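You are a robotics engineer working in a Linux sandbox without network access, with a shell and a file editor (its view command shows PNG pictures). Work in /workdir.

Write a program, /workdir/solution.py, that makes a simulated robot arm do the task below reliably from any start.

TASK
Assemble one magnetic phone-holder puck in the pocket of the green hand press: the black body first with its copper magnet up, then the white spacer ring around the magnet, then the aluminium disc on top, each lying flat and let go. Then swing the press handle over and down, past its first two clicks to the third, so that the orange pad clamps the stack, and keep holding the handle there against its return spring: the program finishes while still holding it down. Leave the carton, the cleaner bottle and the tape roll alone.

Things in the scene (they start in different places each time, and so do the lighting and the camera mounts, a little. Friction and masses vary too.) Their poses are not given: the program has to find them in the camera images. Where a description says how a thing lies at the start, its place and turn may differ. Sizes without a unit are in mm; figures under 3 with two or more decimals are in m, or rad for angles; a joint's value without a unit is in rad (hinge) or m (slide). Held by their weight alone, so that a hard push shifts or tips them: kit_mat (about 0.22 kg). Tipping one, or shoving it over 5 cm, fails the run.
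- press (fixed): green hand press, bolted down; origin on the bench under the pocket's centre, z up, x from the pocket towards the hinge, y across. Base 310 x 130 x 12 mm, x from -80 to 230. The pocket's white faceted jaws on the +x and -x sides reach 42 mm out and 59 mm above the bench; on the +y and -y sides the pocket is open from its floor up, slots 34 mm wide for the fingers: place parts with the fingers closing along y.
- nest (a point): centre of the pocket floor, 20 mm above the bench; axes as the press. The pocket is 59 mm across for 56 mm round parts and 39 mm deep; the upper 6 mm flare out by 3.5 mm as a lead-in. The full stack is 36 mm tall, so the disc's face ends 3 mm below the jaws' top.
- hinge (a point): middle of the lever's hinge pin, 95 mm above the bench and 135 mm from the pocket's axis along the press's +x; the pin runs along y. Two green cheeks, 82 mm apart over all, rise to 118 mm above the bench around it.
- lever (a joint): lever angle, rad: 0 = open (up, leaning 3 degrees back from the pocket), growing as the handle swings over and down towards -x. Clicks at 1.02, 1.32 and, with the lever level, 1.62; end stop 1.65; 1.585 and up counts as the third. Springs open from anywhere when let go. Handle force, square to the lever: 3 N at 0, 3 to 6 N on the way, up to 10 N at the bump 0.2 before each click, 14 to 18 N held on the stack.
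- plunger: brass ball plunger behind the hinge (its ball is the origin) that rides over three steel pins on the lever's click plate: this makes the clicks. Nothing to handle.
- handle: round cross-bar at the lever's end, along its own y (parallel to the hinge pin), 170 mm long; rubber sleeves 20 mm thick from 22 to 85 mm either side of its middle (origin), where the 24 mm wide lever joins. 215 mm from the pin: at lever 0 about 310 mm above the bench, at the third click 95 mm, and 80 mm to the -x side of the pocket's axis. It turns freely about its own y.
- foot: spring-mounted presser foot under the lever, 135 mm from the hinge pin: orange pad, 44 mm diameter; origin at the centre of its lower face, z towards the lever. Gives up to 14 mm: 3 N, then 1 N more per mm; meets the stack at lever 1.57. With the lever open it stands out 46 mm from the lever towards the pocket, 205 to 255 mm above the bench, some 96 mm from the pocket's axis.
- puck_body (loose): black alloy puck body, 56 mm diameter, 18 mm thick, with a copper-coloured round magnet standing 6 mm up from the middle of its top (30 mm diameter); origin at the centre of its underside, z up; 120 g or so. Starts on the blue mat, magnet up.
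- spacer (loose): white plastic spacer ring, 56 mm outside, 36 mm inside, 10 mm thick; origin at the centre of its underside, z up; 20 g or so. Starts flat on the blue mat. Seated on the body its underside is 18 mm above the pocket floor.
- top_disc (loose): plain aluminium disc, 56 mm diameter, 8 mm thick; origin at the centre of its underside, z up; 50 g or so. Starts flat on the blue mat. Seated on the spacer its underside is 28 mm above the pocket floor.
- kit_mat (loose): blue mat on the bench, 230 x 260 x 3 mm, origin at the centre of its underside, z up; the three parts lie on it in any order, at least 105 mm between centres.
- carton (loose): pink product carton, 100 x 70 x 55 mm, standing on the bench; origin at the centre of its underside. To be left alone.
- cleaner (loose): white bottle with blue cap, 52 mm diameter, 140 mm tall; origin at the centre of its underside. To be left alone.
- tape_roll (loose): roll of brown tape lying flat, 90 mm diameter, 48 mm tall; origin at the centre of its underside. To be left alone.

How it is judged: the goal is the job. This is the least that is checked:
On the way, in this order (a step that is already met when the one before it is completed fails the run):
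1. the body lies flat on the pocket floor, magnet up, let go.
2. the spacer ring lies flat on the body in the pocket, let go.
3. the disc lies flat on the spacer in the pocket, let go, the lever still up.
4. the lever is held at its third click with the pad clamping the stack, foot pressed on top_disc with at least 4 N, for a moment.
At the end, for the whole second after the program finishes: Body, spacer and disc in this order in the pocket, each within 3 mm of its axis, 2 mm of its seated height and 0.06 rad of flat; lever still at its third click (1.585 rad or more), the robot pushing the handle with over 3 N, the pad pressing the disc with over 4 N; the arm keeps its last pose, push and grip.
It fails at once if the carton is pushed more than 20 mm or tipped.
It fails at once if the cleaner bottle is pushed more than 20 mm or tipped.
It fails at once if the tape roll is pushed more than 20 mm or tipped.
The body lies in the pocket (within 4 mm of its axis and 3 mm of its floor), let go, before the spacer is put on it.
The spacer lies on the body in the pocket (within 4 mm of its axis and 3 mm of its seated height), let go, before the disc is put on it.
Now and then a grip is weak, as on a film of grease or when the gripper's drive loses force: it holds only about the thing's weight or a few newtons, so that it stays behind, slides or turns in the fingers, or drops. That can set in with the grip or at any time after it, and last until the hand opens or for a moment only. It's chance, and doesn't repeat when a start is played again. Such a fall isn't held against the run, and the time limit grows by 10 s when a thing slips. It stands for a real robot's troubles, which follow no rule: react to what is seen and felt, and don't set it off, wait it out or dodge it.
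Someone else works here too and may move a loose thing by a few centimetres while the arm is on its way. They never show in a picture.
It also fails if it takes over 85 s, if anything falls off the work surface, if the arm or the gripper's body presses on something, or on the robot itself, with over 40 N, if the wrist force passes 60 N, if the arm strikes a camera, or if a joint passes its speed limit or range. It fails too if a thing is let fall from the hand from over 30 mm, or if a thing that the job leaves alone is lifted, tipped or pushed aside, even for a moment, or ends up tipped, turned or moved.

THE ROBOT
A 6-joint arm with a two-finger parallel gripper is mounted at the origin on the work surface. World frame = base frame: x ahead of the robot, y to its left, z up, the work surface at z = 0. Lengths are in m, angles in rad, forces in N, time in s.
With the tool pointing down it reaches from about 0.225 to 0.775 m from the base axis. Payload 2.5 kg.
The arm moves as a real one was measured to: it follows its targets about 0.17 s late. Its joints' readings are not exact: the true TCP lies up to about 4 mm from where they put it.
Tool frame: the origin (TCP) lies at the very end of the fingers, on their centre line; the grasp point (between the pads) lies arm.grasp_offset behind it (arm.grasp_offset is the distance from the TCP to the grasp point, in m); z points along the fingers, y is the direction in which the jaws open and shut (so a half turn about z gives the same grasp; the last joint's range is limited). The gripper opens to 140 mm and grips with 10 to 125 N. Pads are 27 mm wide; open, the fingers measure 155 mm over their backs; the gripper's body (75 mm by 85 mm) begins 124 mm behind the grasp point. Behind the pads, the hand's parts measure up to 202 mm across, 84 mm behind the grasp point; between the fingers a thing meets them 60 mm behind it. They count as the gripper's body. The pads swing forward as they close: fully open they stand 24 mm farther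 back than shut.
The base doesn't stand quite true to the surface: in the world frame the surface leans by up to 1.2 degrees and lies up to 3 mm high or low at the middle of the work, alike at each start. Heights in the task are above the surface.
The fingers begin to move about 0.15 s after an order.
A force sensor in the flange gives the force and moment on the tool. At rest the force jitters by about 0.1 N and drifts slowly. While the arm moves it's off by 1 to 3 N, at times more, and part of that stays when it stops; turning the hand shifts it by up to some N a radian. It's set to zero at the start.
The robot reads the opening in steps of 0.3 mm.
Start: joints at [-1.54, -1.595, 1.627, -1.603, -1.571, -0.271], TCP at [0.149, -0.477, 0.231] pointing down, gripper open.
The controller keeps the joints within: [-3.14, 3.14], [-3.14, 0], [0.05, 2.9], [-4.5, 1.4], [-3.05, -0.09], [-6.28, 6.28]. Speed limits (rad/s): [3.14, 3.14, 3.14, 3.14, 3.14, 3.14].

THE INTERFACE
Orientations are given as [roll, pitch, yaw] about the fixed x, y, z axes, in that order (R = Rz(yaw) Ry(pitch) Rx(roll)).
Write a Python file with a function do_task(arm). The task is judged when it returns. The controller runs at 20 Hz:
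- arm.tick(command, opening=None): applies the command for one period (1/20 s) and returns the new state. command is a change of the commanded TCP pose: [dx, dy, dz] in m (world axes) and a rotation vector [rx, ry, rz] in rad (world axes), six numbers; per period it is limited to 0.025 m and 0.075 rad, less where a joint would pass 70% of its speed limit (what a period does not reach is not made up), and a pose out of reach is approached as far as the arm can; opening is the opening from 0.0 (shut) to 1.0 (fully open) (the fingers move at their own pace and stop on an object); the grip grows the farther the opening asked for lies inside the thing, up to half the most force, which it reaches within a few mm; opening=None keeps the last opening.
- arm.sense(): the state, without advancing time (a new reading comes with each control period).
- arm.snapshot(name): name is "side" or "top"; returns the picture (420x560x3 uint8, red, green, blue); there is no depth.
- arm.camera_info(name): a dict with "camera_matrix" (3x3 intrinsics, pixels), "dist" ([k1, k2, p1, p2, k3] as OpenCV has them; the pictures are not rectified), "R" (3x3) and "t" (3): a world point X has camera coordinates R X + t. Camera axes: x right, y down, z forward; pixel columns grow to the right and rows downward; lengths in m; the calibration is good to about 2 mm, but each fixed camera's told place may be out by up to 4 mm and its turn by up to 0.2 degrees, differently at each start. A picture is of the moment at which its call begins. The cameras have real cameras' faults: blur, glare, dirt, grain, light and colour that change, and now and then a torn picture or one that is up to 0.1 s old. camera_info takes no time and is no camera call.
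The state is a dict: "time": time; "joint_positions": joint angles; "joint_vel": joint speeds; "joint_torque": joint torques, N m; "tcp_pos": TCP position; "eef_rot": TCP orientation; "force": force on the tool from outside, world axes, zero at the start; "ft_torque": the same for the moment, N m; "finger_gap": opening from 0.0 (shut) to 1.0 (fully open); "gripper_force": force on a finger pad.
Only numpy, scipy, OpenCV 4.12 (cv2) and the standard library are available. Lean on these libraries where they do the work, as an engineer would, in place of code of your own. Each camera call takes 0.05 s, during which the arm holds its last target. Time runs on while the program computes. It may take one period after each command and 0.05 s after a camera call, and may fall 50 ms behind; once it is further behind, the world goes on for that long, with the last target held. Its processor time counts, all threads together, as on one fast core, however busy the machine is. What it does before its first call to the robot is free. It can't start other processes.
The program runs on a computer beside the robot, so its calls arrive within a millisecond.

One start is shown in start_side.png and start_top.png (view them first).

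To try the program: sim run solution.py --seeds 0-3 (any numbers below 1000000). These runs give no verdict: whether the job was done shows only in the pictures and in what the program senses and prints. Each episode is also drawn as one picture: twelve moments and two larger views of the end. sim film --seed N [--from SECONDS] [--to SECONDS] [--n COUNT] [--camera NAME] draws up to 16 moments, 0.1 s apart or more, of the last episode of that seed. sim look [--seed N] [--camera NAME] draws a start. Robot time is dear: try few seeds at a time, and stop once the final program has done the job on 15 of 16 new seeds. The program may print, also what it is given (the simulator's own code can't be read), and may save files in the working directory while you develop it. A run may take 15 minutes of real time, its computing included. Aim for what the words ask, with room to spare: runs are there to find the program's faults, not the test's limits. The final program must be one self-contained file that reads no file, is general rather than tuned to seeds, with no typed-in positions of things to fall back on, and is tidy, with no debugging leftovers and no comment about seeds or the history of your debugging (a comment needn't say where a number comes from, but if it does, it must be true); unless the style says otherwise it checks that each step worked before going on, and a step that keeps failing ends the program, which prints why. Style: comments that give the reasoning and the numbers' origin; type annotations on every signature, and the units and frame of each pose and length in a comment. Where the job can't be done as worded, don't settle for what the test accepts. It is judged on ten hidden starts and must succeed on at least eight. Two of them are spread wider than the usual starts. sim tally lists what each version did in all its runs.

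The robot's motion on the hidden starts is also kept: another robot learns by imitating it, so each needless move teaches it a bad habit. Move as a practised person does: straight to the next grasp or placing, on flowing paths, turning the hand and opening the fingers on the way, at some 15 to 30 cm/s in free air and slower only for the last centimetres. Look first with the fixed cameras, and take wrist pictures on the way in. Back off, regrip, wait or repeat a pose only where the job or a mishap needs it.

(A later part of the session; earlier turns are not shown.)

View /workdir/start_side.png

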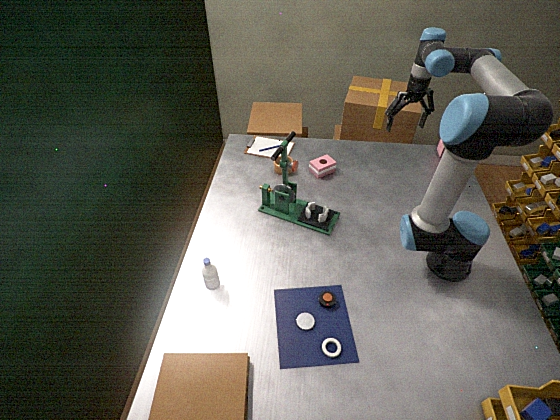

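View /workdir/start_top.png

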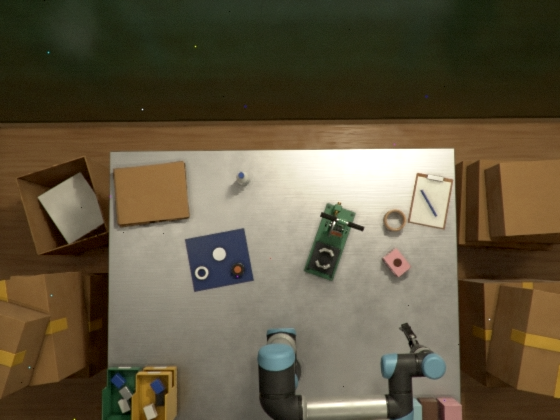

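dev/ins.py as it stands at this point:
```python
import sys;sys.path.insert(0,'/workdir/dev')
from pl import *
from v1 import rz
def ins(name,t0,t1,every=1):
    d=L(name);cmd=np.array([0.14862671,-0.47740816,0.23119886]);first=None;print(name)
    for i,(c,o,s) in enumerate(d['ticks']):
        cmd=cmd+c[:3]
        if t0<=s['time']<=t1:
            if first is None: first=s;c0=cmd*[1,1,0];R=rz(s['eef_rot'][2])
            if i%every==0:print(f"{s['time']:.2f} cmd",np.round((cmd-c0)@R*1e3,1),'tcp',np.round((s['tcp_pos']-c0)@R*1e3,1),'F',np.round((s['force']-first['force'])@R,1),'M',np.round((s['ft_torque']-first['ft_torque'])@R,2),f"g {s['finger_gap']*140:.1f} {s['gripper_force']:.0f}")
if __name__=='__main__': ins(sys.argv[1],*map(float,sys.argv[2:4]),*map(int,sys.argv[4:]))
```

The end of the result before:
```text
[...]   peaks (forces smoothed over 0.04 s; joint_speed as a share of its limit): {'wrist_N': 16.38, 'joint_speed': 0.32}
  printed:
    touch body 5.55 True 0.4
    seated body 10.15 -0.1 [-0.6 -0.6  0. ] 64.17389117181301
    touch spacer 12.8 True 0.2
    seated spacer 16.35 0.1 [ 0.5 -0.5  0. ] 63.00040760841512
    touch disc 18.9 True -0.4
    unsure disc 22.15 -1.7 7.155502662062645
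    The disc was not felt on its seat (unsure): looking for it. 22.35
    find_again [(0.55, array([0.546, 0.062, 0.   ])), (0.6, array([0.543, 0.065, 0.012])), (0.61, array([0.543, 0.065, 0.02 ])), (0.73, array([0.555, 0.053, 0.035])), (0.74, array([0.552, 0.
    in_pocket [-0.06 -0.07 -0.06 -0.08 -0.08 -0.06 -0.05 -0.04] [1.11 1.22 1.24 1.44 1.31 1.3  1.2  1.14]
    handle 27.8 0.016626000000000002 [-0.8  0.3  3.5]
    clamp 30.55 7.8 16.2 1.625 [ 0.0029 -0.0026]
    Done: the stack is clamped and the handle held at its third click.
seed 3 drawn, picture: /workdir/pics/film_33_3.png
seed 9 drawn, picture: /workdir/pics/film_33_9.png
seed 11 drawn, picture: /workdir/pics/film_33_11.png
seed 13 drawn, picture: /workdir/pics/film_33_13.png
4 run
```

```bash
cd /workdir; python3 dev/ins.py b3 4.8 5.8;python3 dev/ins.py b3 7.3 9.8 2; python3 dev/ins.py b11 4.9 5.7; python3 dev/ins.py b11 8.6 10 2;  python3 dev/ins.py b9 19.9 20.8; python3 dev/ins.py b9 22 23.8 2
```

```bash
cd /workdir; python3 dev/ins.py b11 51.5 53; python3 dev/ins.py b3 29.4 31.9 2; python3 dev/ins.py b13 18.8 22.4 3;  python3 dev/ins.py b9 28.4 31.8 3
```

```text
b3
4.82 cmd [ 0.   0.  -0.6] tcp [0.  0.  1.9] F [0. 0. 0.] M [0. 0. 0.] g 86.1 0
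4.87 cmd [ 0.   0.  -1.4] tcp [0.  0.  1.1] F [-0.   0.2  0. ] M [-0.01  0.01 -0.  ] g 86.1 0
4.92 cmd [ 0.   0.  -2.2] tcp [0.  0.  0.3] F [ 0.1 -0.3 -0.4] M [-0.01  0.   -0.01] g 86.1 0
4.97 cmd [ 0.  0. -3.] tcp [ 0.  -0.  -0.5] F [ 0.2 -0.3 -0.2] M [-0.01  0.   -0.01] g 86.1 0
5.02 cmd [ 0.   0.  -3.8] tcp [ 0.1  0.  -1.2] F [-4.  -3.8 19.6] M [-1.53  1.58  0.05] g 86.1 10
5.07 cmd [0.  0.  6.3] tcp [ 0.6  0.3 -1.3] F [-2.3 -3.2 25.8] M [-1.68  1.44  0.2 ] g 86.1 13
5.12 cmd [ 0.  -0.   7.5] tcp [ 0.4  0.2 -0.5] F [ 1.  -0.9 -1.8] M [-0.07  0.04  0.  ] g 86.1 0
5.17 cmd [ 0.  -0.1  9.8] tcp [-0.  -0.   1.6] F [ 0.8 -0.5 -1.2] M [-0.01  0.02 -0.  ] g 86.1 0
5.22 cmd [ 0.2 -0.6 14.2] tcp [ 0.  -0.   4.2] F [ 0.5 -0.9 -1. ] M [0.01 0.   0.  ] g 76.0 0
5.27 cmd [ 0.8 -1.8 20.1] tcp [ 0.1 -0.2  7.1] F [ 1.3 -0.3 -1.8] M [ 0.02  0.02 -0.  ] g 63.6 0
5.32 cmd [ 1.9 -4.5 27.4] tcp [ 0.1 -0.6 10.7] F [ 2.4 -0.5 -2.3] M [-0.09 -0.22 -0.  ] g 52.2 54
5.37 cmd [ 3.8 -9.2 35.6] tcp [ 0.4 -1.6 15.3] F [ 1.2  0.7 -2.2] M [ 0.1   0.05 -0.  ] g 51.8 64
5.42 cmd [  6.7 -16.2  44. ] tcp [ 1.2 -3.4 21.1] F [ 0.   0.9 -2.2] M [ 0.13  0.07 -0.  ] g 51.8 64
5.47 cmd [ 10.7 -25.8  52.1] tcp [ 2.7 -6.7 27.9] F [-0.5  1.3 -3.1] M [ 0.18  0.1  -0.  ] g 51.8 64
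5.52 cmd [ 15.3 -36.9  59.1] tcp [  4.9 -11.7  35.4] F [-0.5  1.2 -2.8] M [ 0.19  0.1  -0.  ] g 51.8 64
5.57 cmd [ 20.2 -48.7  64.9] tcp [  8.  -18.7  43. ] F [ 1.2  1.3 -1.4] M [ 0.17  0.08 -0.  ] g 51.8 64
5.62 cmd [ 25.3 -60.8  69.7] tcp [ 11.9 -27.4  50.3] F [ 0.5  0.9 -1.7] M [ 0.11  0.06 -0.  ] g 51.8 64
5.67 cmd [ 30.4 -73.2  73.7] tcp [ 16.2 -37.4  56.9] F [ 0.   0.2 -0.3] M [ 0.08  0.05 -0.  ] g 51.8 64
5.72 cmd [ 35.6 -85.7  77.1] tcp [ 20.9 -48.4  62.7] F [-0.9  1.5  0.6] M [ 0.06  0.03 -0.  ] g 51.8 64
5.77 cmd [ 40.9 -98.4  80. ] tcp [ 25.7 -60.   67.7] F [ 0.  -0.1 -0.8] M [ 0.02  0.04 -0.01] g 51.8 64
b3
7.32 cmd [ 0.   0.  63.8] tcp [-0.2  0.2 71.7] F [0. 0. 0.] M [0. 0. 0.] g 51.8 64
7.57 cmd [ 0.  -1.1 63. ] tcp [-0.1 -0.4 64.2] F [0.7 0.2 0. ] M [-0.    0.01 -0.  ] g 51.8 64
7.67 cmd [ 0.  -1.1 61.4] tcp [-0.1 -0.9 63.4] F [0.5 0.1 1. ] M [-0.    0.    0.01] g 51.8 64
7.77 cmd [ 0.  -1.1 59.8] tcp [-0.1 -1.  62.1] F [0.6 0.2 0.7] M [0.   0.01 0.01] g 51.8 64
7.87 cmd [ 0.  -1.1 58.2] tcp [-0.1 -1.1 60.6] F [ 0.7 -0.2  0.9] M [0.02 0.   0.01] g 51.8 64
7.97 cmd [ 0.  -1.1 56.6] tcp [-0.1 -1.1 59. ] F [0.7 0.4 0.9] M [ 0.01 -0.    0.  ] g 51.8 64
8.07 cmd [ 0.  -1.1 55. ] tcp [-0.1 -1.1 57.4] F [0.8 0.4 0.8] M [ 0. -0.  0.] g 51.8 64
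8.17 cmd [ 0.  -1.1 53.4] tcp [-0.1 -1.1 55.8] F [0.5 0.1 0.3] M [0.   0.01 0.01] g 51.8 64
8.27 cmd [ 0.  -1.1 51.8] tcp [-0.1 -1.1 54.2] F [0.4 0.2 0.8] M [ 0.   -0.    0.01] g 51.8 64
8.37 cmd [ 0.  -1.1 48.5] tcp [-0.1 -1.1 52.6] F [ 0.4 -0.3  1.1] M [0.01 0.02 0.01] g 51.8 64
8.47 cmd [ 0.  -1.1 43.5] tcp [-0.  -1.1 50. ] F [0.6 0.1 1.2] M [ 0.01  0.01 -0.  ] g 51.8 64
8.57 cmd [ 0.  -1.1 38.5] tcp [-0.1 -1.1 45.8] F [0.9 0.6 0.4] M [0.01 0.   0.01] g 51.8 64
8.67 cmd [ 0.  -1.1 33.5] tcp [-0.  -1.1 41.1] F [0.4 0.3 1.3] M [0.01 0.01 0.01] g 51.8 64
8.77 cmd [ 0.  -1.1 28.6] tcp [-0.  -1.1 36.2] F [-0.1  0.7  0.6] M [0.01 0.01 0.01] g 51.8 64
8.87 cmd [ 0.  -1.1 25.3] tcp [-0.1 -1.1 31.4] F [-0.  -0.2 -0. ] M [0.01 0.01 0.01] g 51.8 64
8.97 cmd [ 0.  -1.1 23.5] tcp [-0.1 -1.1 27.5] F [ 1.4  0.3 -0.1] M [0.01 0.01 0.01] g 51.8 64
9.07 cmd [ 0.  -1.1 22.5] tcp [-0.1 -1.1 24.9] F [-2.2  1.1 17.2] M [0.32 0.96 0.01] g 51.8 65
9.17 cmd [-0.7 -0.9 24. ] tcp [ 0.7 -1.2 24.8] F [-10.5   2.   34.3] M [ 0.9   3.74 -0.02] g 51.8 66
9.27 cmd [-1.6 -0.7 24.1] tcp [ 0.5 -1.1 24.9] F [-0.2  0.1 17.4] M [ 0.27  0.19 -0.01] g 51.8 65
9.37 cmd [-1.5 -0.7 24.1] tcp [ 0.1 -1.  24.9] F [ 2.5 -0.3 12.9] M [ 0.05 -0.82 -0.02] g 51.8 65
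9.47 cmd [ 0.1 -1.  24.9] tcp [-0.2 -0.9 25. ] F [ 1.6 -0.2  9.6] M [ 0.07 -0.43 -0.01] g 51.8 64
9.57 cmd [ 0.1 -1.  24.9] tcp [-0.3 -0.9 24.8] F [0.5 0.1 2.6] M [0.02 0.02 0.01] g 61.9 0
9.67 cmd [ 0.1 -1.  28.4] tcp [-0.1 -1.  25. ] F [0.6 0.2 2.3] M [ 0.   -0.    0.01] g 85.1 0
9.77 cmd [ 0.1 -1.  38.9] tcp [-0.1 -1.  27.3] F [0.8 0.6 2.1] M [0.01 0.   0.01] g 86.1 0
b11
4.91 cmd [ 0.   0.  -3.6] tcp [ 0.  -0.  -1.1] F [0. 0. 0.] M [0. 0. 0.] g 86.1 0
4.96 cmd [ 0.   0.  -4.4] tcp [ 0.  -0.  -1.9] F [ 0.8 -0.4 -0.1] M [-0.   -0.    0.01] g 86.1 0
5.01 cmd [ 0.   0.  -5.2] tcp [ 0.1  0.1 -2.4] F [-3.9 -3.4 20.1] M [-1.85  1.45 -0.17] g 86.1 10
5.06 cmd [0.  0.  5.1] tcp [ 0.4  0.3 -2.4] F [-4.8 -3.9 27.1] M [-2.42  1.84 -0.21] g 86.1 14
5.11 cmd [ 0.  -0.   6.4] tcp [ 0.2  0.2 -1.7] F [-0.4 -0.9 -0.8] M [-0.04  0.01 -0.  ] g 86.1 0
5.16 cmd [ 0.1 -0.1  8.6] tcp [-0.  -0.   0.4] F [ 0.1 -0.1 -0.4] M [-0.01  0.01 -0.  ] g 86.1 0
5.21 cmd [ 0.4 -0.6 13. ] tcp [ 0. -0.  3.] F [-0.4 -0.1 -0.7] M [ 0.02 -0.01 -0.01] g 76.0 0
5.26 cmd [ 1.1 -2.  18.9] tcp [ 0.1 -0.2  5.9] F [ 0.5 -0.7 -0.1] M [ 0.03  0.01 -0.  ] g 63.6 0
5.31 cmd [ 2.7 -4.9 26. ] tcp [ 0.2 -0.6  9.5] F [-0.7 -0.1 -2.2] M [0.06 0.15 0.  ] g 52.2 54
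5.36 cmd [ 5.3 -9.8 33.8] tcp [ 0.7 -1.7 14. ] F [-0.2  0.4 -2.5] M [0.09 0.06 0.01] g 51.8 64
5.41 cmd [  9.3 -17.   41.7] tcp [ 1.8 -3.7 19.7] F [-0.3 -0.2 -1.7] M [0.14 0.07 0.  ] g 51.8 64
5.46 cmd [ 14.4 -26.4  49.3] tcp [ 3.8 -7.1 26.3] F [-0.3  0.7 -2.7] M [0.17 0.1  0.  ] g 51.8 64
5.51 cmd [ 20.3 -37.2  55.8] tcp [  6.7 -12.2  33.4] F [-0.4  2.  -1.8] M [0.18 0.1  0.01] g 51.8 64
5.56 cmd [ 26.5 -48.5  61.3] tcp [ 10.7 -19.2  40.7] F [-0.3  1.6 -0.8] M [0.15 0.09 0.  ] g 51.8 64
5.61 cmd [ 32.8 -60.1  65.9] tcp [ 15.6 -27.7  47.6] F [-1.3 -0.2 -0.5] M [0.11 0.05 0.01] g 51.8 64
5.66 cmd [ 39.3 -71.9  69.8] tcp [ 21.  -37.5  53.8] F [-0.4  0.7 -2.9] M [0.07 0.04 0.  ] g 51.8 64
b11
8.66 cmd [ 0.   0.  47.1] tcp [-0.1  0.  51.2] F [0.1 0.8 0.4] M [ 0.    0.   -0.01] g 51.8 64
8.76 cmd [ 0.   0.  42.1] tcp [-0.   0.  48.6] F [-0.1  0.2  0.2] M [ 0.01  0.   -0.  ] g 51.8 64
8.86 cmd [ 0.   0.  37.1] tcp [-0.1  0.  44.4] F [0.9 0.2 0.9] M [ 0.    0.01 -0.  ] g 51.8 64
8.96 cmd [ 0.   0.  32.1] tcp [-0.1  0.  39.7] F [-0.1 -0.4 -0. ] M [ 0.    0.   -0.01] g 51.8 64
9.06 cmd [ 0.   0.  27.3] tcp [-0.1  0.  34.8] F [0.3 0.1 0.4] M [-0. -0. -0.] g 51.8 64
9.16 cmd [ 0.   0.  24.4] tcp [-0.1  0.  30. ] F [ 0.8 -0.1 -0.2] M [ 0.   -0.01 -0.  ] g 51.8 64
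9.26 cmd [ 0.   0.  22.7] tcp [-0.1  0.  26.4] F [ 0.2  0.7 -0.2] M [ 0.  0. -0.] g 51.8 64
9.36 cmd [ 0.   0.  21.8] tcp [ 0.2 -0.1 24.3] F [-2.9  1.6 18.1] M [-0.11  0.99 -0.04] g 51.8 65
9.46 cmd [-0.3 -0.  23.4] tcp [ 1.1 -0.2 24.2] F [-3.3  1.1 22. ] M [-0.17  1.07 -0.03] g 51.8 66
9.56 cmd [-0.5 -0.1 23.5] tcp [ 1.  -0.2 24.3] F [ 2.1  1.  12. ] M [-0.13 -0.7   0.03] g 51.8 65
9.66 cmd [-0.3 -0.1 23.5] tcp [ 0.8 -0.2 24.3] F [ 2.4  1.2 11. ] M [-0.11 -0.71  0.03] g 51.8 65
9.76 cmd [ 0.8 -0.2 24.3] tcp [ 0.7 -0.2 24.4] F [0.7 0.8 7.5] M [-0.07 -0.39  0.02] g 51.8 64
9.86 cmd [ 0.8 -0.2 24.3] tcp [ 0.5 -0.2 24.2] F [-0.8  0.8  1.6] M [ 0.01  0.01 -0.  ] g 61.9 0
9.96 cmd [ 0.8 -0.2 27.8] tcp [ 0.6 -0.2 24.4] F [-0.2  0.7  1.7] M [-0.   -0.01 -0.  ] g 85.1 0
b9
19.91 cmd [ 0.   0.  -2.3] tcp [-0.8  1.   0.6] F [0. 0. 0.] M [0. 0. 0.] g 86.1 0
19.96 cmd [ 0.   0.  -3.1] tcp [-0.5  0.6 -0.4] F [-0.8  0.1 -0.1] M [-0.02 -0.01 -0.  ] g 86.1 0
20.01 cmd [ 0.   0.  -3.9] tcp [-0.3  0.4 -1.3] F [-0.1  0.1  0.2] M [-0.01 -0.01 -0.01] g 86.1 0
20.06 cmd [ 0.   0.  -4.7] tcp [-0.1  0.2 -2.1] F [-3.8 -0.2 14.8] M [-0.21  1.4   0.05] g 86.1 8
20.11 cmd [0.  0.  5.4] tcp [ 0.6  0.4 -2.2] F [-2.1  0.  20.3] M [-0.31  0.89  0.18] g 86.1 10
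20.16 cmd [ 0.  -0.   6.7] tcp [ 0.3  0.2 -1.5] F [ 0.   0.4 -1.8] M [-0.02  0.05  0.  ] g 86.1 0
20.21 cmd [ 0.  -0.1  8.9] tcp [-0.1  0.   0.7] F [0.2 0.2 0.1] M [-0.01  0.    0.01] g 86.1 0
20.26 cmd [ 0.1 -0.4 13.3] tcp [-0.  -0.   3.4] F [ 0.3  0.1 -1. ] M [ 0.01 -0.01 -0.01] g 76.0 0
20.31 cmd [ 0.4 -1.3 19.3] tcp [-0.  -0.1  6.2] F [-0.2  0.1 -0.5] M [ 0.02 -0.01 -0.  ] g 63.6 0
20.36 cmd [ 1.1 -3.2 26.9] tcp [ 0.  -0.4  9.8] F [-0.5  0.8 -2.1] M [-0.07 -0.02  0.  ] g 51.8 39
20.41 cmd [ 2.3 -6.9 35.7] tcp [ 0.2 -1.1 14.6] F [ 0.2  2.8 -0.9] M [0.06 0.02 0.  ] g 50.2 61
20.46 cmd [  4.2 -12.8  45.2] tcp [ 0.7 -2.5 20.6] F [ 1.   0.9 -0.5] M [0.1  0.04 0.01] g 50.2 61
20.51 cmd [  6.9 -21.1  54.3] tcp [ 1.6 -5.  27.8] F [ 1.1  0.4 -1.2] M [ 0.14  0.05 -0.  ] g 50.2 61
20.56 cmd [ 10.4 -31.7  62.6] tcp [ 3.2 -9.2 35.9] F [-1.   1.3 -0.9] M [ 0.16  0.06 -0.  ] g 50.2 61
20.61 cmd [ 14.2 -43.3  69.3] tcp [  5.4 -15.3  44.3] F [ 0.8  2.4 -1.5] M [ 0.16  0.06 -0.02] g 50.2 61
20.66 cmd [ 18.3 -55.6  74.6] tcp [  8.2 -23.2  52.5] F [0.6 1.4 0.6] M [0.13 0.04 0.  ] g 50.2 61
20.71 cmd [ 22.4 -68.3  78.9] tcp [ 11.5 -32.8  60. ] F [-0.5  1.5 -0.1] M [ 0.1   0.04 -0.01] g 50.2 61
20.76 cmd [ 26.6 -81.2  82.4] tcp [ 15.1 -43.5  66.6] F [-0.4  0.3  1. ] M [ 0.07  0.03 -0.  ] g 50.2 61
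b9
22.01 cmd [ 0.   0.  61.4] tcp [-0.2  0.1 66. ] F [0. 0. 0.] M [0. 0. 0.] g 50.2 61
22.11 cmd [ 0.   0.  59.8] tcp [-0.1  0.  62.9] F [ 0.2 -0.1 -0.9] M [0.01 0.   0.01] g 50.2 61
22.21 cmd [ 0.   0.  58.2] tcp [-0.1  0.  60.8] F [-0.6 -0.6 -0.1] M [ 0.01 -0.    0.01] g 50.2 61
22.31 cmd [ 0.   0.  56.6] tcp [-0.   0.  59.1] F [-0.4 -0.2 -0.4] M [-0.   -0.    0.01] g 50.2 61
22.41 cmd [ 0.  0. 55.] tcp [-0.   0.  57.5] F [-0.3  0.4 -0.4] M [-0.   -0.01  0.  ] g 50.2 61
22.51 cmd [ 0.   0.  53.4] tcp [-0.   0.  55.9] F [-0.  -0.1 -1. ] M [ 0.   -0.01 -0.  ] g 50.2 61
22.61 cmd [ 0.   0.  51.8] tcp [-0.   0.  54.3] F [ 0.3 -0.1 -0.5] M [0.01 0.   0.01] g 50.2 61
22.71 cmd [ 0.   0.  50.1] tcp [ 0.2 -0.1 52.8] F [-1.6 -0.6 11.3] M [-0.06  0.51  0.  ] g 50.2 62
22.81 cmd [-0.2  0.  51.8] tcp [ 1.  -0.3 52.6] F [-3.6  0.2 20.5] M [0.08 1.08 0.01] g 50.2 63
22.91 cmd [-0.4  0.  51.9] tcp [ 0.9 -0.2 52.7] F [ 0.3 -0.5 12.8] M [-0.09 -0.18  0.02] g 50.2 62
23.01 cmd [-0.3  0.  52. ] tcp [ 0.8 -0.2 52.8] F [ 1.5 -0.6 10.6] M [-0.16 -0.6   0.02] g 50.2 62
23.11 cmd [-1.5  0.4 52. ] tcp [ 0.6 -0.1 52.8] F [ 1.2 -1.4 10. ] M [-0.35 -0.54  0.02] g 50.2 62
23.21 cmd [-1.5 -1.4 52. ] tcp [-0.1 -0.1 52.8] F [ 1.3 -0.1  9.5] M [-0.07 -0.54  0.02] g 50.2 62
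23.31 cmd [ 0.9 -2.1 52. ] tcp [-0.3 -0.7 52.8] F [-0.6  2.  11.7] M [0.6  0.09 0.01] g 50.2 62
23.41 cmd [ 2.5 -0.1 52. ] tcp [ 0.7 -1.5 52.8] F [-2.   0.4 13.3] M [0.11 0.89 0.01] g 50.2 62
23.51 cmd [ 1.2 -1.3 52.7] tcp [ 1.7 -0.7 52.7] F [-6.9  2.  17.5] M [ 0.38  2.33 -0.02] g 50.2 63
23.61 cmd [ 1.2 -1.3 52.7] tcp [ 1.8 -0.6 52.9] F [-1.9  2.3  7.8] M [0.75 0.67 0.01] g 50.2 62
23.71 cmd [ 1.2 -1.3 52.7] tcp [ 1.4 -1.  52.7] F [-0.  -0.4 -0. ] M [-0.01 -0.    0.  ] g 72.7 0
```

```text
b11
51.51 cmd [ 0.   0.  41.7] tcp [ 0.5  0.2 42.6] F [0. 0. 0.] M [0. 0. 0.] g 50.2 64
51.56 cmd [-0.2  0.1 41.8] tcp [ 0.6  0.2 42.6] F [-0.1  0.2 -2.7] M [-0.03 -0.03  0.  ] g 50.2 64
51.61 cmd [-0.5  0.2 41.8] tcp [ 0.6  0.2 42.6] F [ 0.9 -0.3 -5.5] M [-0.11 -0.32 -0.01] g 50.2 64
51.66 cmd [-0.6  0.3 41.8] tcp [ 0.5  0.3 42.7] F [ 2.4 -0.6 -8.5] M [-0.22 -0.91 -0.  ] g 50.2 63
51.71 cmd [-1.5  0.9 41.9] tcp [ 0.5  0.3 42.7] F [  5.1  -1.  -11.1] M [-0.34 -1.67  0.  ] g 50.2 63
51.76 cmd [-1.9  0.3 41.9] tcp [ 0.4  0.4 42.7] F [  7.4  -1.8 -14.5] M [-0.7  -2.59 -0.01] g 50.2 63
51.81 cmd [-1.9 -0.6 41.9] tcp [ 0.2  0.4 42.7] F [ 11.   -2.2 -18.5] M [-0.72 -3.74  0.  ] g 50.2 63
51.86 cmd [-1.2 -1.4 41.9] tcp [ 0.1  0.2 42.8] F [ 13.8  -0.8 -20.5] M [-0.32 -4.63 -0.02] g 50.2 62
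51.91 cmd [-0.1 -1.7 42. ] tcp [ 0.1  0.  42.8] F [ 13.4   0.4 -20.9] M [ 0.09 -4.66 -0.05] g 50.2 62
51.96 cmd [ 1.2 -1.2 42. ] tcp [ 0.2 -0.4 42.7] F [ 10.6   0.3 -18.2] M [ 0.08 -3.59 -0.02] g 50.2 63
52.01 cmd [ 1.9 -0.1 41.9] tcp [ 0.4 -0.7 42.7] F [  4.4   1.3 -12.4] M [ 0.22 -1.51 -0.  ] g 50.2 63
52.06 cmd [ 2.1  1.2 41.9] tcp [ 0.8 -0.6 42.7] F [-0.  -0.8 -8.8] M [-0.41 -0.15  0.  ] g 50.2 63
52.11 cmd [ 1.7  2.4 41.9] tcp [ 1.4 -0.5 42.7] F [ 1.6 -3.5 -9.7] M [-1.2  -0.39  0.01] g 50.2 63
52.16 cmd [ 0.7  3.3 41.9] tcp [ 1.9  0.  42.7] F [  3.3  -4.7 -11.7] M [-1.64 -1.01  0.  ] g 50.2 63
52.21 cmd [ 0.7  3.3 42.8] tcp [ 2.   0.6 42.7] F [  3.3  -9.4 -12.2] M [-3.09 -1.07 -0.03] g 50.2 63
52.26 cmd [ 0.7  3.3 45.4] tcp [ 1.7  1.  42.8] F [  2.9  -9.5 -14.9] M [-3.28 -0.79 -0.06] g 50.2 63
52.31 cmd [ 0.7  3.3 49.8] tcp [ 1.1  1.7 43.1] F [  6.6  -9.6 -26.6] M [-3.61 -2.28  0.03] g 50.2 62
52.36 cmd [ 1.1  1.7 38. ] tcp [ 1.   1.7 44.4] F [  5.9 -11.3 -25.3] M [-3.99 -2.11  0.05] g 50.2 62
52.41 cmd [ 1.1  1.7 38. ] tcp [ 1.2  1.6 44.6] F [  2.3  -9.4 -19.1] M [-3.4  -0.64  0.02] g 50.2 62
52.46 cmd [ 1.1  1.7 38. ] tcp [ 1.2  1.4 42.7] F [-1.2 -6.2  4.8] M [-2.2   0.25  0.  ] g 50.2 65
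52.51 cmd [ 1.1  1.7 38. ] tcp [ 1.5  1.3 42.2] F [-21.5  -5.1  38.1] M [-1.84  7.25  0.03] g 50.2 67
b3
29.43 cmd [ 0.   0.  43.6] tcp [ 1.6  1.1 44.5] F [0. 0. 0.] M [0. 0. 0.] g 50.2 62
29.52 cmd [ 2.4 -0.4 43.8] tcp [ 1.5  0.7 44.6] F [-2.   3.6  0.7] M [1.28 0.78 0.06] g 50.2 62
29.62 cmd [ 3.9  1.6 43.7] tcp [ 2.3  0.2 44.5] F [-6.2  2.   3.2] M [0.81 2.19 0.05] g 50.2 62
29.73 cmd [ 3.1  4.  43.7] tcp [ 3.4  0.7 44.5] F [-9.4 -1.3  4.6] M [-0.42  3.16 -0.02] g 50.2 62
29.82 cmd [ 0.8  5.1 43.6] tcp [ 3.5  2.2 44.4] F [-7.6 -2.9  3.4] M [-0.9   2.55 -0.05] g 50.2 62
29.93 cmd [-1.6  4.4 43.7] tcp [ 2.6  3.2 44.6] F [-1.6 -4.7  0.9] M [-1.38  1.1  -0.05] g 50.2 62
30.02 cmd [-3.1  2.4 43.9] tcp [ 1.5  3.4 44.9] F [ 8.8 -5.3 -6.7] M [-1.77 -2.84  0.02] g 50.2 61
30.12 cmd [-2.4  0.9 42.8] tcp [ 0.7  2.5 45.2] F [ 18.2  -1.  -12.1] M [-0.15 -5.82 -0.  ] g 50.2 61
30.23 cmd [-0.1  0.9 41.2] tcp [ 0.7  1.7 44.9] F [12.3  2.6 -3.1] M [ 1.2  -3.9   0.04] g 50.2 61
30.32 cmd [ 1.2  1.2 43.5] tcp [ 1.1  1.1 44. ] F [0.1 3.  5.1] M [1.24 0.04 0.04] g 50.2 62
30.43 cmd [ 1.3  1.1 42.6] tcp [ 1.4  1.1 44.3] F [-5.4  2.3  5. ] M [1.05 1.99 0.05] g 50.2 62
30.52 cmd [ 1.3  1.1 42.6] tcp [ 1.8  1.  44.1] F [-7.9  1.7  9.2] M [0.75 2.67 0.04] g 50.2 62
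b13
18.90 cmd [ 0.   0.  -5.8] tcp [ 0.2  0.3 -2.8] F [-1.8 -1.7 14.2] M [-0.05  0.73  0.09] g 86.1 7
19.05 cmd [0.  0.  4.7] tcp [ 0.  -0.  -0.4] F [ 0.3  0.1 -0.3] M [-0.03  0.02  0.  ] g 86.1 0
19.20 cmd [0.  0.  4.7] tcp [0.1 0.1 3.9] F [-1.2 -0.8 12.9] M [-0.59  0.43  0.  ] g 52.2 48
19.35 cmd [ 0.2 -0.3 12.6] tcp [-0.1 -0.1  5.4] F [ 0.   1.1 -1. ] M [ 0. -0. -0.] g 51.2 63
19.50 cmd [ 3.6 -4.8 35.4] tcp [ 0.3 -0.9 14.3] F [-0.3  0.5 -2.6] M [ 0.05  0.04 -0.01] g 51.2 63
19.65 cmd [ 17.6 -23.5  63.5] tcp [ 4.9 -6.6 35.7] F [-0.9  0.3 -1.1] M [ 0.13  0.09 -0.01] g 51.2 63
19.80 cmd [ 40.3 -53.8  81.2] tcp [ 19.  -24.5  61.1] F [-0.5  0.5 -0.4] M [0.1  0.08 0.  ] g 51.2 63
19.95 cmd [ 65.  -86.8  89.1] tcp [ 40.5 -52.8  78.7] F [-1.7  2.5 -1.2] M [ 0.03  0.03 -0.02] g 51.2 63
20.10 cmd [  88.6 -118.3   93.4] tcp [ 64.5 -85.   87.9] F [-1.2 -1.1 -1.1] M [-0.02 -0.01 -0.01] g 51.2 63
20.25 cmd [ 106.5 -142.2   94.9] tcp [  87.2 -115.4   92.6] F [-0.8  0.5 -0.7] M [-0.07 -0.04 -0.01] g 51.2 63
20.40 cmd [ 118.3 -158.    93. ] tcp [ 105.  -139.5   94.2] F [ 1.1 -1.5 -0.5] M [-0.07 -0.05 -0.02] g 51.2 63
20.55 cmd [ 122.1 -163.1   85.6] tcp [ 116.7 -155.5   92.3] F [ 1.2 -0.1 -1.4] M [-0.11 -0.08 -0.01] g 51.2 63
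20.70 cmd [ 122.1 -163.1   69.7] tcp [ 121.3 -161.6   84.2] F [ 0.4 -0.3 -0.6] M [-0.05 -0.04  0.  ] g 55.1 8
20.85 cmd [ 122.1 -163.1   61.9] tcp [ 121.9 -162.9   71.1] F [-0.4  0.9 -1.1] M [-0.01  0.01 -0.01] g 55.1 7
21.00 cmd [ 122.1 -163.1   60.1] tcp [ 122.  -163.1   63.6] F [ 0.1  0.1 -1.6] M [-0.  0. -0.] g 55.1 7
21.15 cmd [ 122.1 -163.1   57.7] tcp [ 122.  -163.1   60.3] F [-0.2  0.3 -1.1] M [ 0.    0.01 -0.  ] g 55.1 7
21.30 cmd [ 122.1 -163.1   55.3] tcp [ 122.1 -163.1   57.8] F [-0.4  0.9 -0.8] M [-0.    0.02 -0.01] g 55.1 7
21.45 cmd [ 122.1 -163.1   52.9] tcp [ 122.1 -163.1   55.4] F [-0.5  0.6 -1. ] M [ 0.01  0.02 -0.02] g 55.1 7
21.60 cmd [ 122.1 -163.1   50.5] tcp [ 122.1 -163.1   53. ] F [-0.2  0.3 -1.1] M [-0.01  0.01 -0.01] g 55.1 7
21.75 cmd [ 122.1 -163.1   48.6] tcp [ 122.1 -163.1   50.6] F [-0.6  0.2 -0.4] M [0.   0.01 0.01] g 55.1 7
21.90 cmd [ 122.1 -163.1   47.4] tcp [ 122.1 -163.1   48.7] F [-0.2  0.3 -1. ] M [ 0.    0.01 -0.01] g 55.1 7
22.05 cmd [ 122.1 -163.1   46.2] tcp [ 122.1 -163.1   47.4] F [ 0.   0.9 -0.7] M [-0.    0.01 -0.  ] g 55.1 7
22.20 cmd [ 122.1 -163.1   46.7] tcp [ 122.1 -163.1   46.3] F [0.5 0.1 0.3] M [-0.05  0.   -0.  ] g 55.4 7
22.35 cmd [ 122.1 -163.1   46.7] tcp [ 122.1 -163.1   46.4] F [-0.2  0.3  0. ] M [ 0.    0.02 -0.01] g 65.2 0
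b9
28.41 cmd [ 0.   0.  44.2] tcp [ 0.  -0.  46.7] F [0. 0. 0.] M [0. 0. 0.] g 86.1 0
28.56 cmd [ 0.   0.  41.8] tcp [ 0.  -0.  44.3] F [-0.5 -0.1 -1. ] M [-0.   -0.01 -0.  ] g 86.1 0
28.71 cmd [ 0.   0.  50.2] tcp [-0.  0. 42.] F [-0.1 -0.1 -1. ] M [-0.01 -0.04  0.  ] g 86.1 0
28.86 cmd [ 0.   0.  50.2] tcp [ 0.1 -0.  47.2] F [-0.8 -0.6 -0.8] M [-0.01 -0.02  0.  ] g 76.0 0
29.01 cmd [ 0.   0.  51.1] tcp [ 0.1  0.4 49.9] F [-0.9  2.5 -1.5] M [0.97 0.1  0.05] g 51.2 62
29.16 cmd [ 0.   0.  64.2] tcp [-0.3  0.2 52.4] F [ 0.1 -0.  -2.6] M [0.18 0.06 0.02] g 51.2 62
29.31 cmd [-0.   0.  88.3] tcp [-0.1  0.  65.7] F [-0.6 -1.2 -3. ] M [-0.01 -0.01  0.01] g 55.1 8
29.46 cmd [ -0.3   0.2 104.4] tcp [ 0.2 -0.  86.5] F [ 0.7 -0.6 -0.4] M [-0.01 -0.02  0.01] g 55.1 7
29.61 cmd [ -1.6   1.1 109.6] tcp [ -0.2   0.2 102. ] F [ 0.4 -1.1 -0.1] M [-0.01 -0.01  0.01] g 55.1 7
29.76 cmd [-3.8  2.6 98.3] tcp [ -1.4   1.1 106.7] F [-0.9 -0.5  0.5] M [-0.01 -0.01 -0.  ] g 55.1 7
29.91 cmd [-4.1  2.8 77. ] tcp [-3.1  2.3 96.3] F [-0.5  0.5  0.6] M [0.02 0.01 0.01] g 55.1 7
30.06 cmd [-4.1  2.8 64.6] tcp [-3.9  2.7 78.7] F [-0.8  0.9 -1.2] M [0. 0. 0.] g 55.1 7
30.21 cmd [-4.1  2.8 61.3] tcp [-4.2  2.8 66.7] F [ 0.  -0.4 -1. ] M [0. 0. 0.] g 55.1 7
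30.36 cmd [-4.1  2.8 58.9] tcp [-4.2  2.8 61.9] F [ 0.  -0.1 -1.6] M [-0.01 -0.01  0.01] g 55.1 7
30.51 cmd [-4.1  2.8 56.5] tcp [-4.1  2.8 59.1] F [-0.6 -0.  -0.8] M [ 0.   -0.    0.01] g 55.1 7
30.66 cmd [-4.1  2.8 54.1] tcp [-4.1  2.8 56.6] F [ 0.2  0.1 -1.2] M [ 0.   -0.03 -0.  ] g 55.1 7
30.81 cmd [-4.1  2.8 51.7] tcp [-4.   2.8 54.3] F [-0.1 -0.4  0.4] M [-0.13 -0.12  0.  ] g 55.1 7
30.96 cmd [-4.1  2.8 49.5] tcp [-4.   2.7 51.9] F [ 0.1 -0.5  0.9] M [-0.13 -0.1   0.  ] g 55.1 7
31.11 cmd [-4.1  2.8 48.2] tcp [-4.1  2.8 49.8] F [-0.2 -0.3  0.3] M [-0.   -0.01  0.  ] g 55.1 7
31.26 cmd [-4.1  2.8 47. ] tcp [-4.1  2.8 48.3] F [-1.  -0.1  0.3] M [ 0. -0.  0.] g 55.1 8
31.41 cmd [-4.1  2.8 45.8] tcp [-4.1  2.8 47.1] F [-1.1 -0.2  0.6] M [-0.   -0.01  0.  ] g 55.1 8
31.56 cmd [-4.1  2.8 47.1] tcp [-4.1  2.8 46.7] F [-0.7 -0.2 -0.6] M [-0.01 -0.    0.02] g 55.4 7
31.71 cmd [-4.1  2.8 50.6] tcp [-4.1  2.8 47.1] F [-1.1 -0.5 -0.6] M [-0.   -0.01  0.01] g 85.7 0
```

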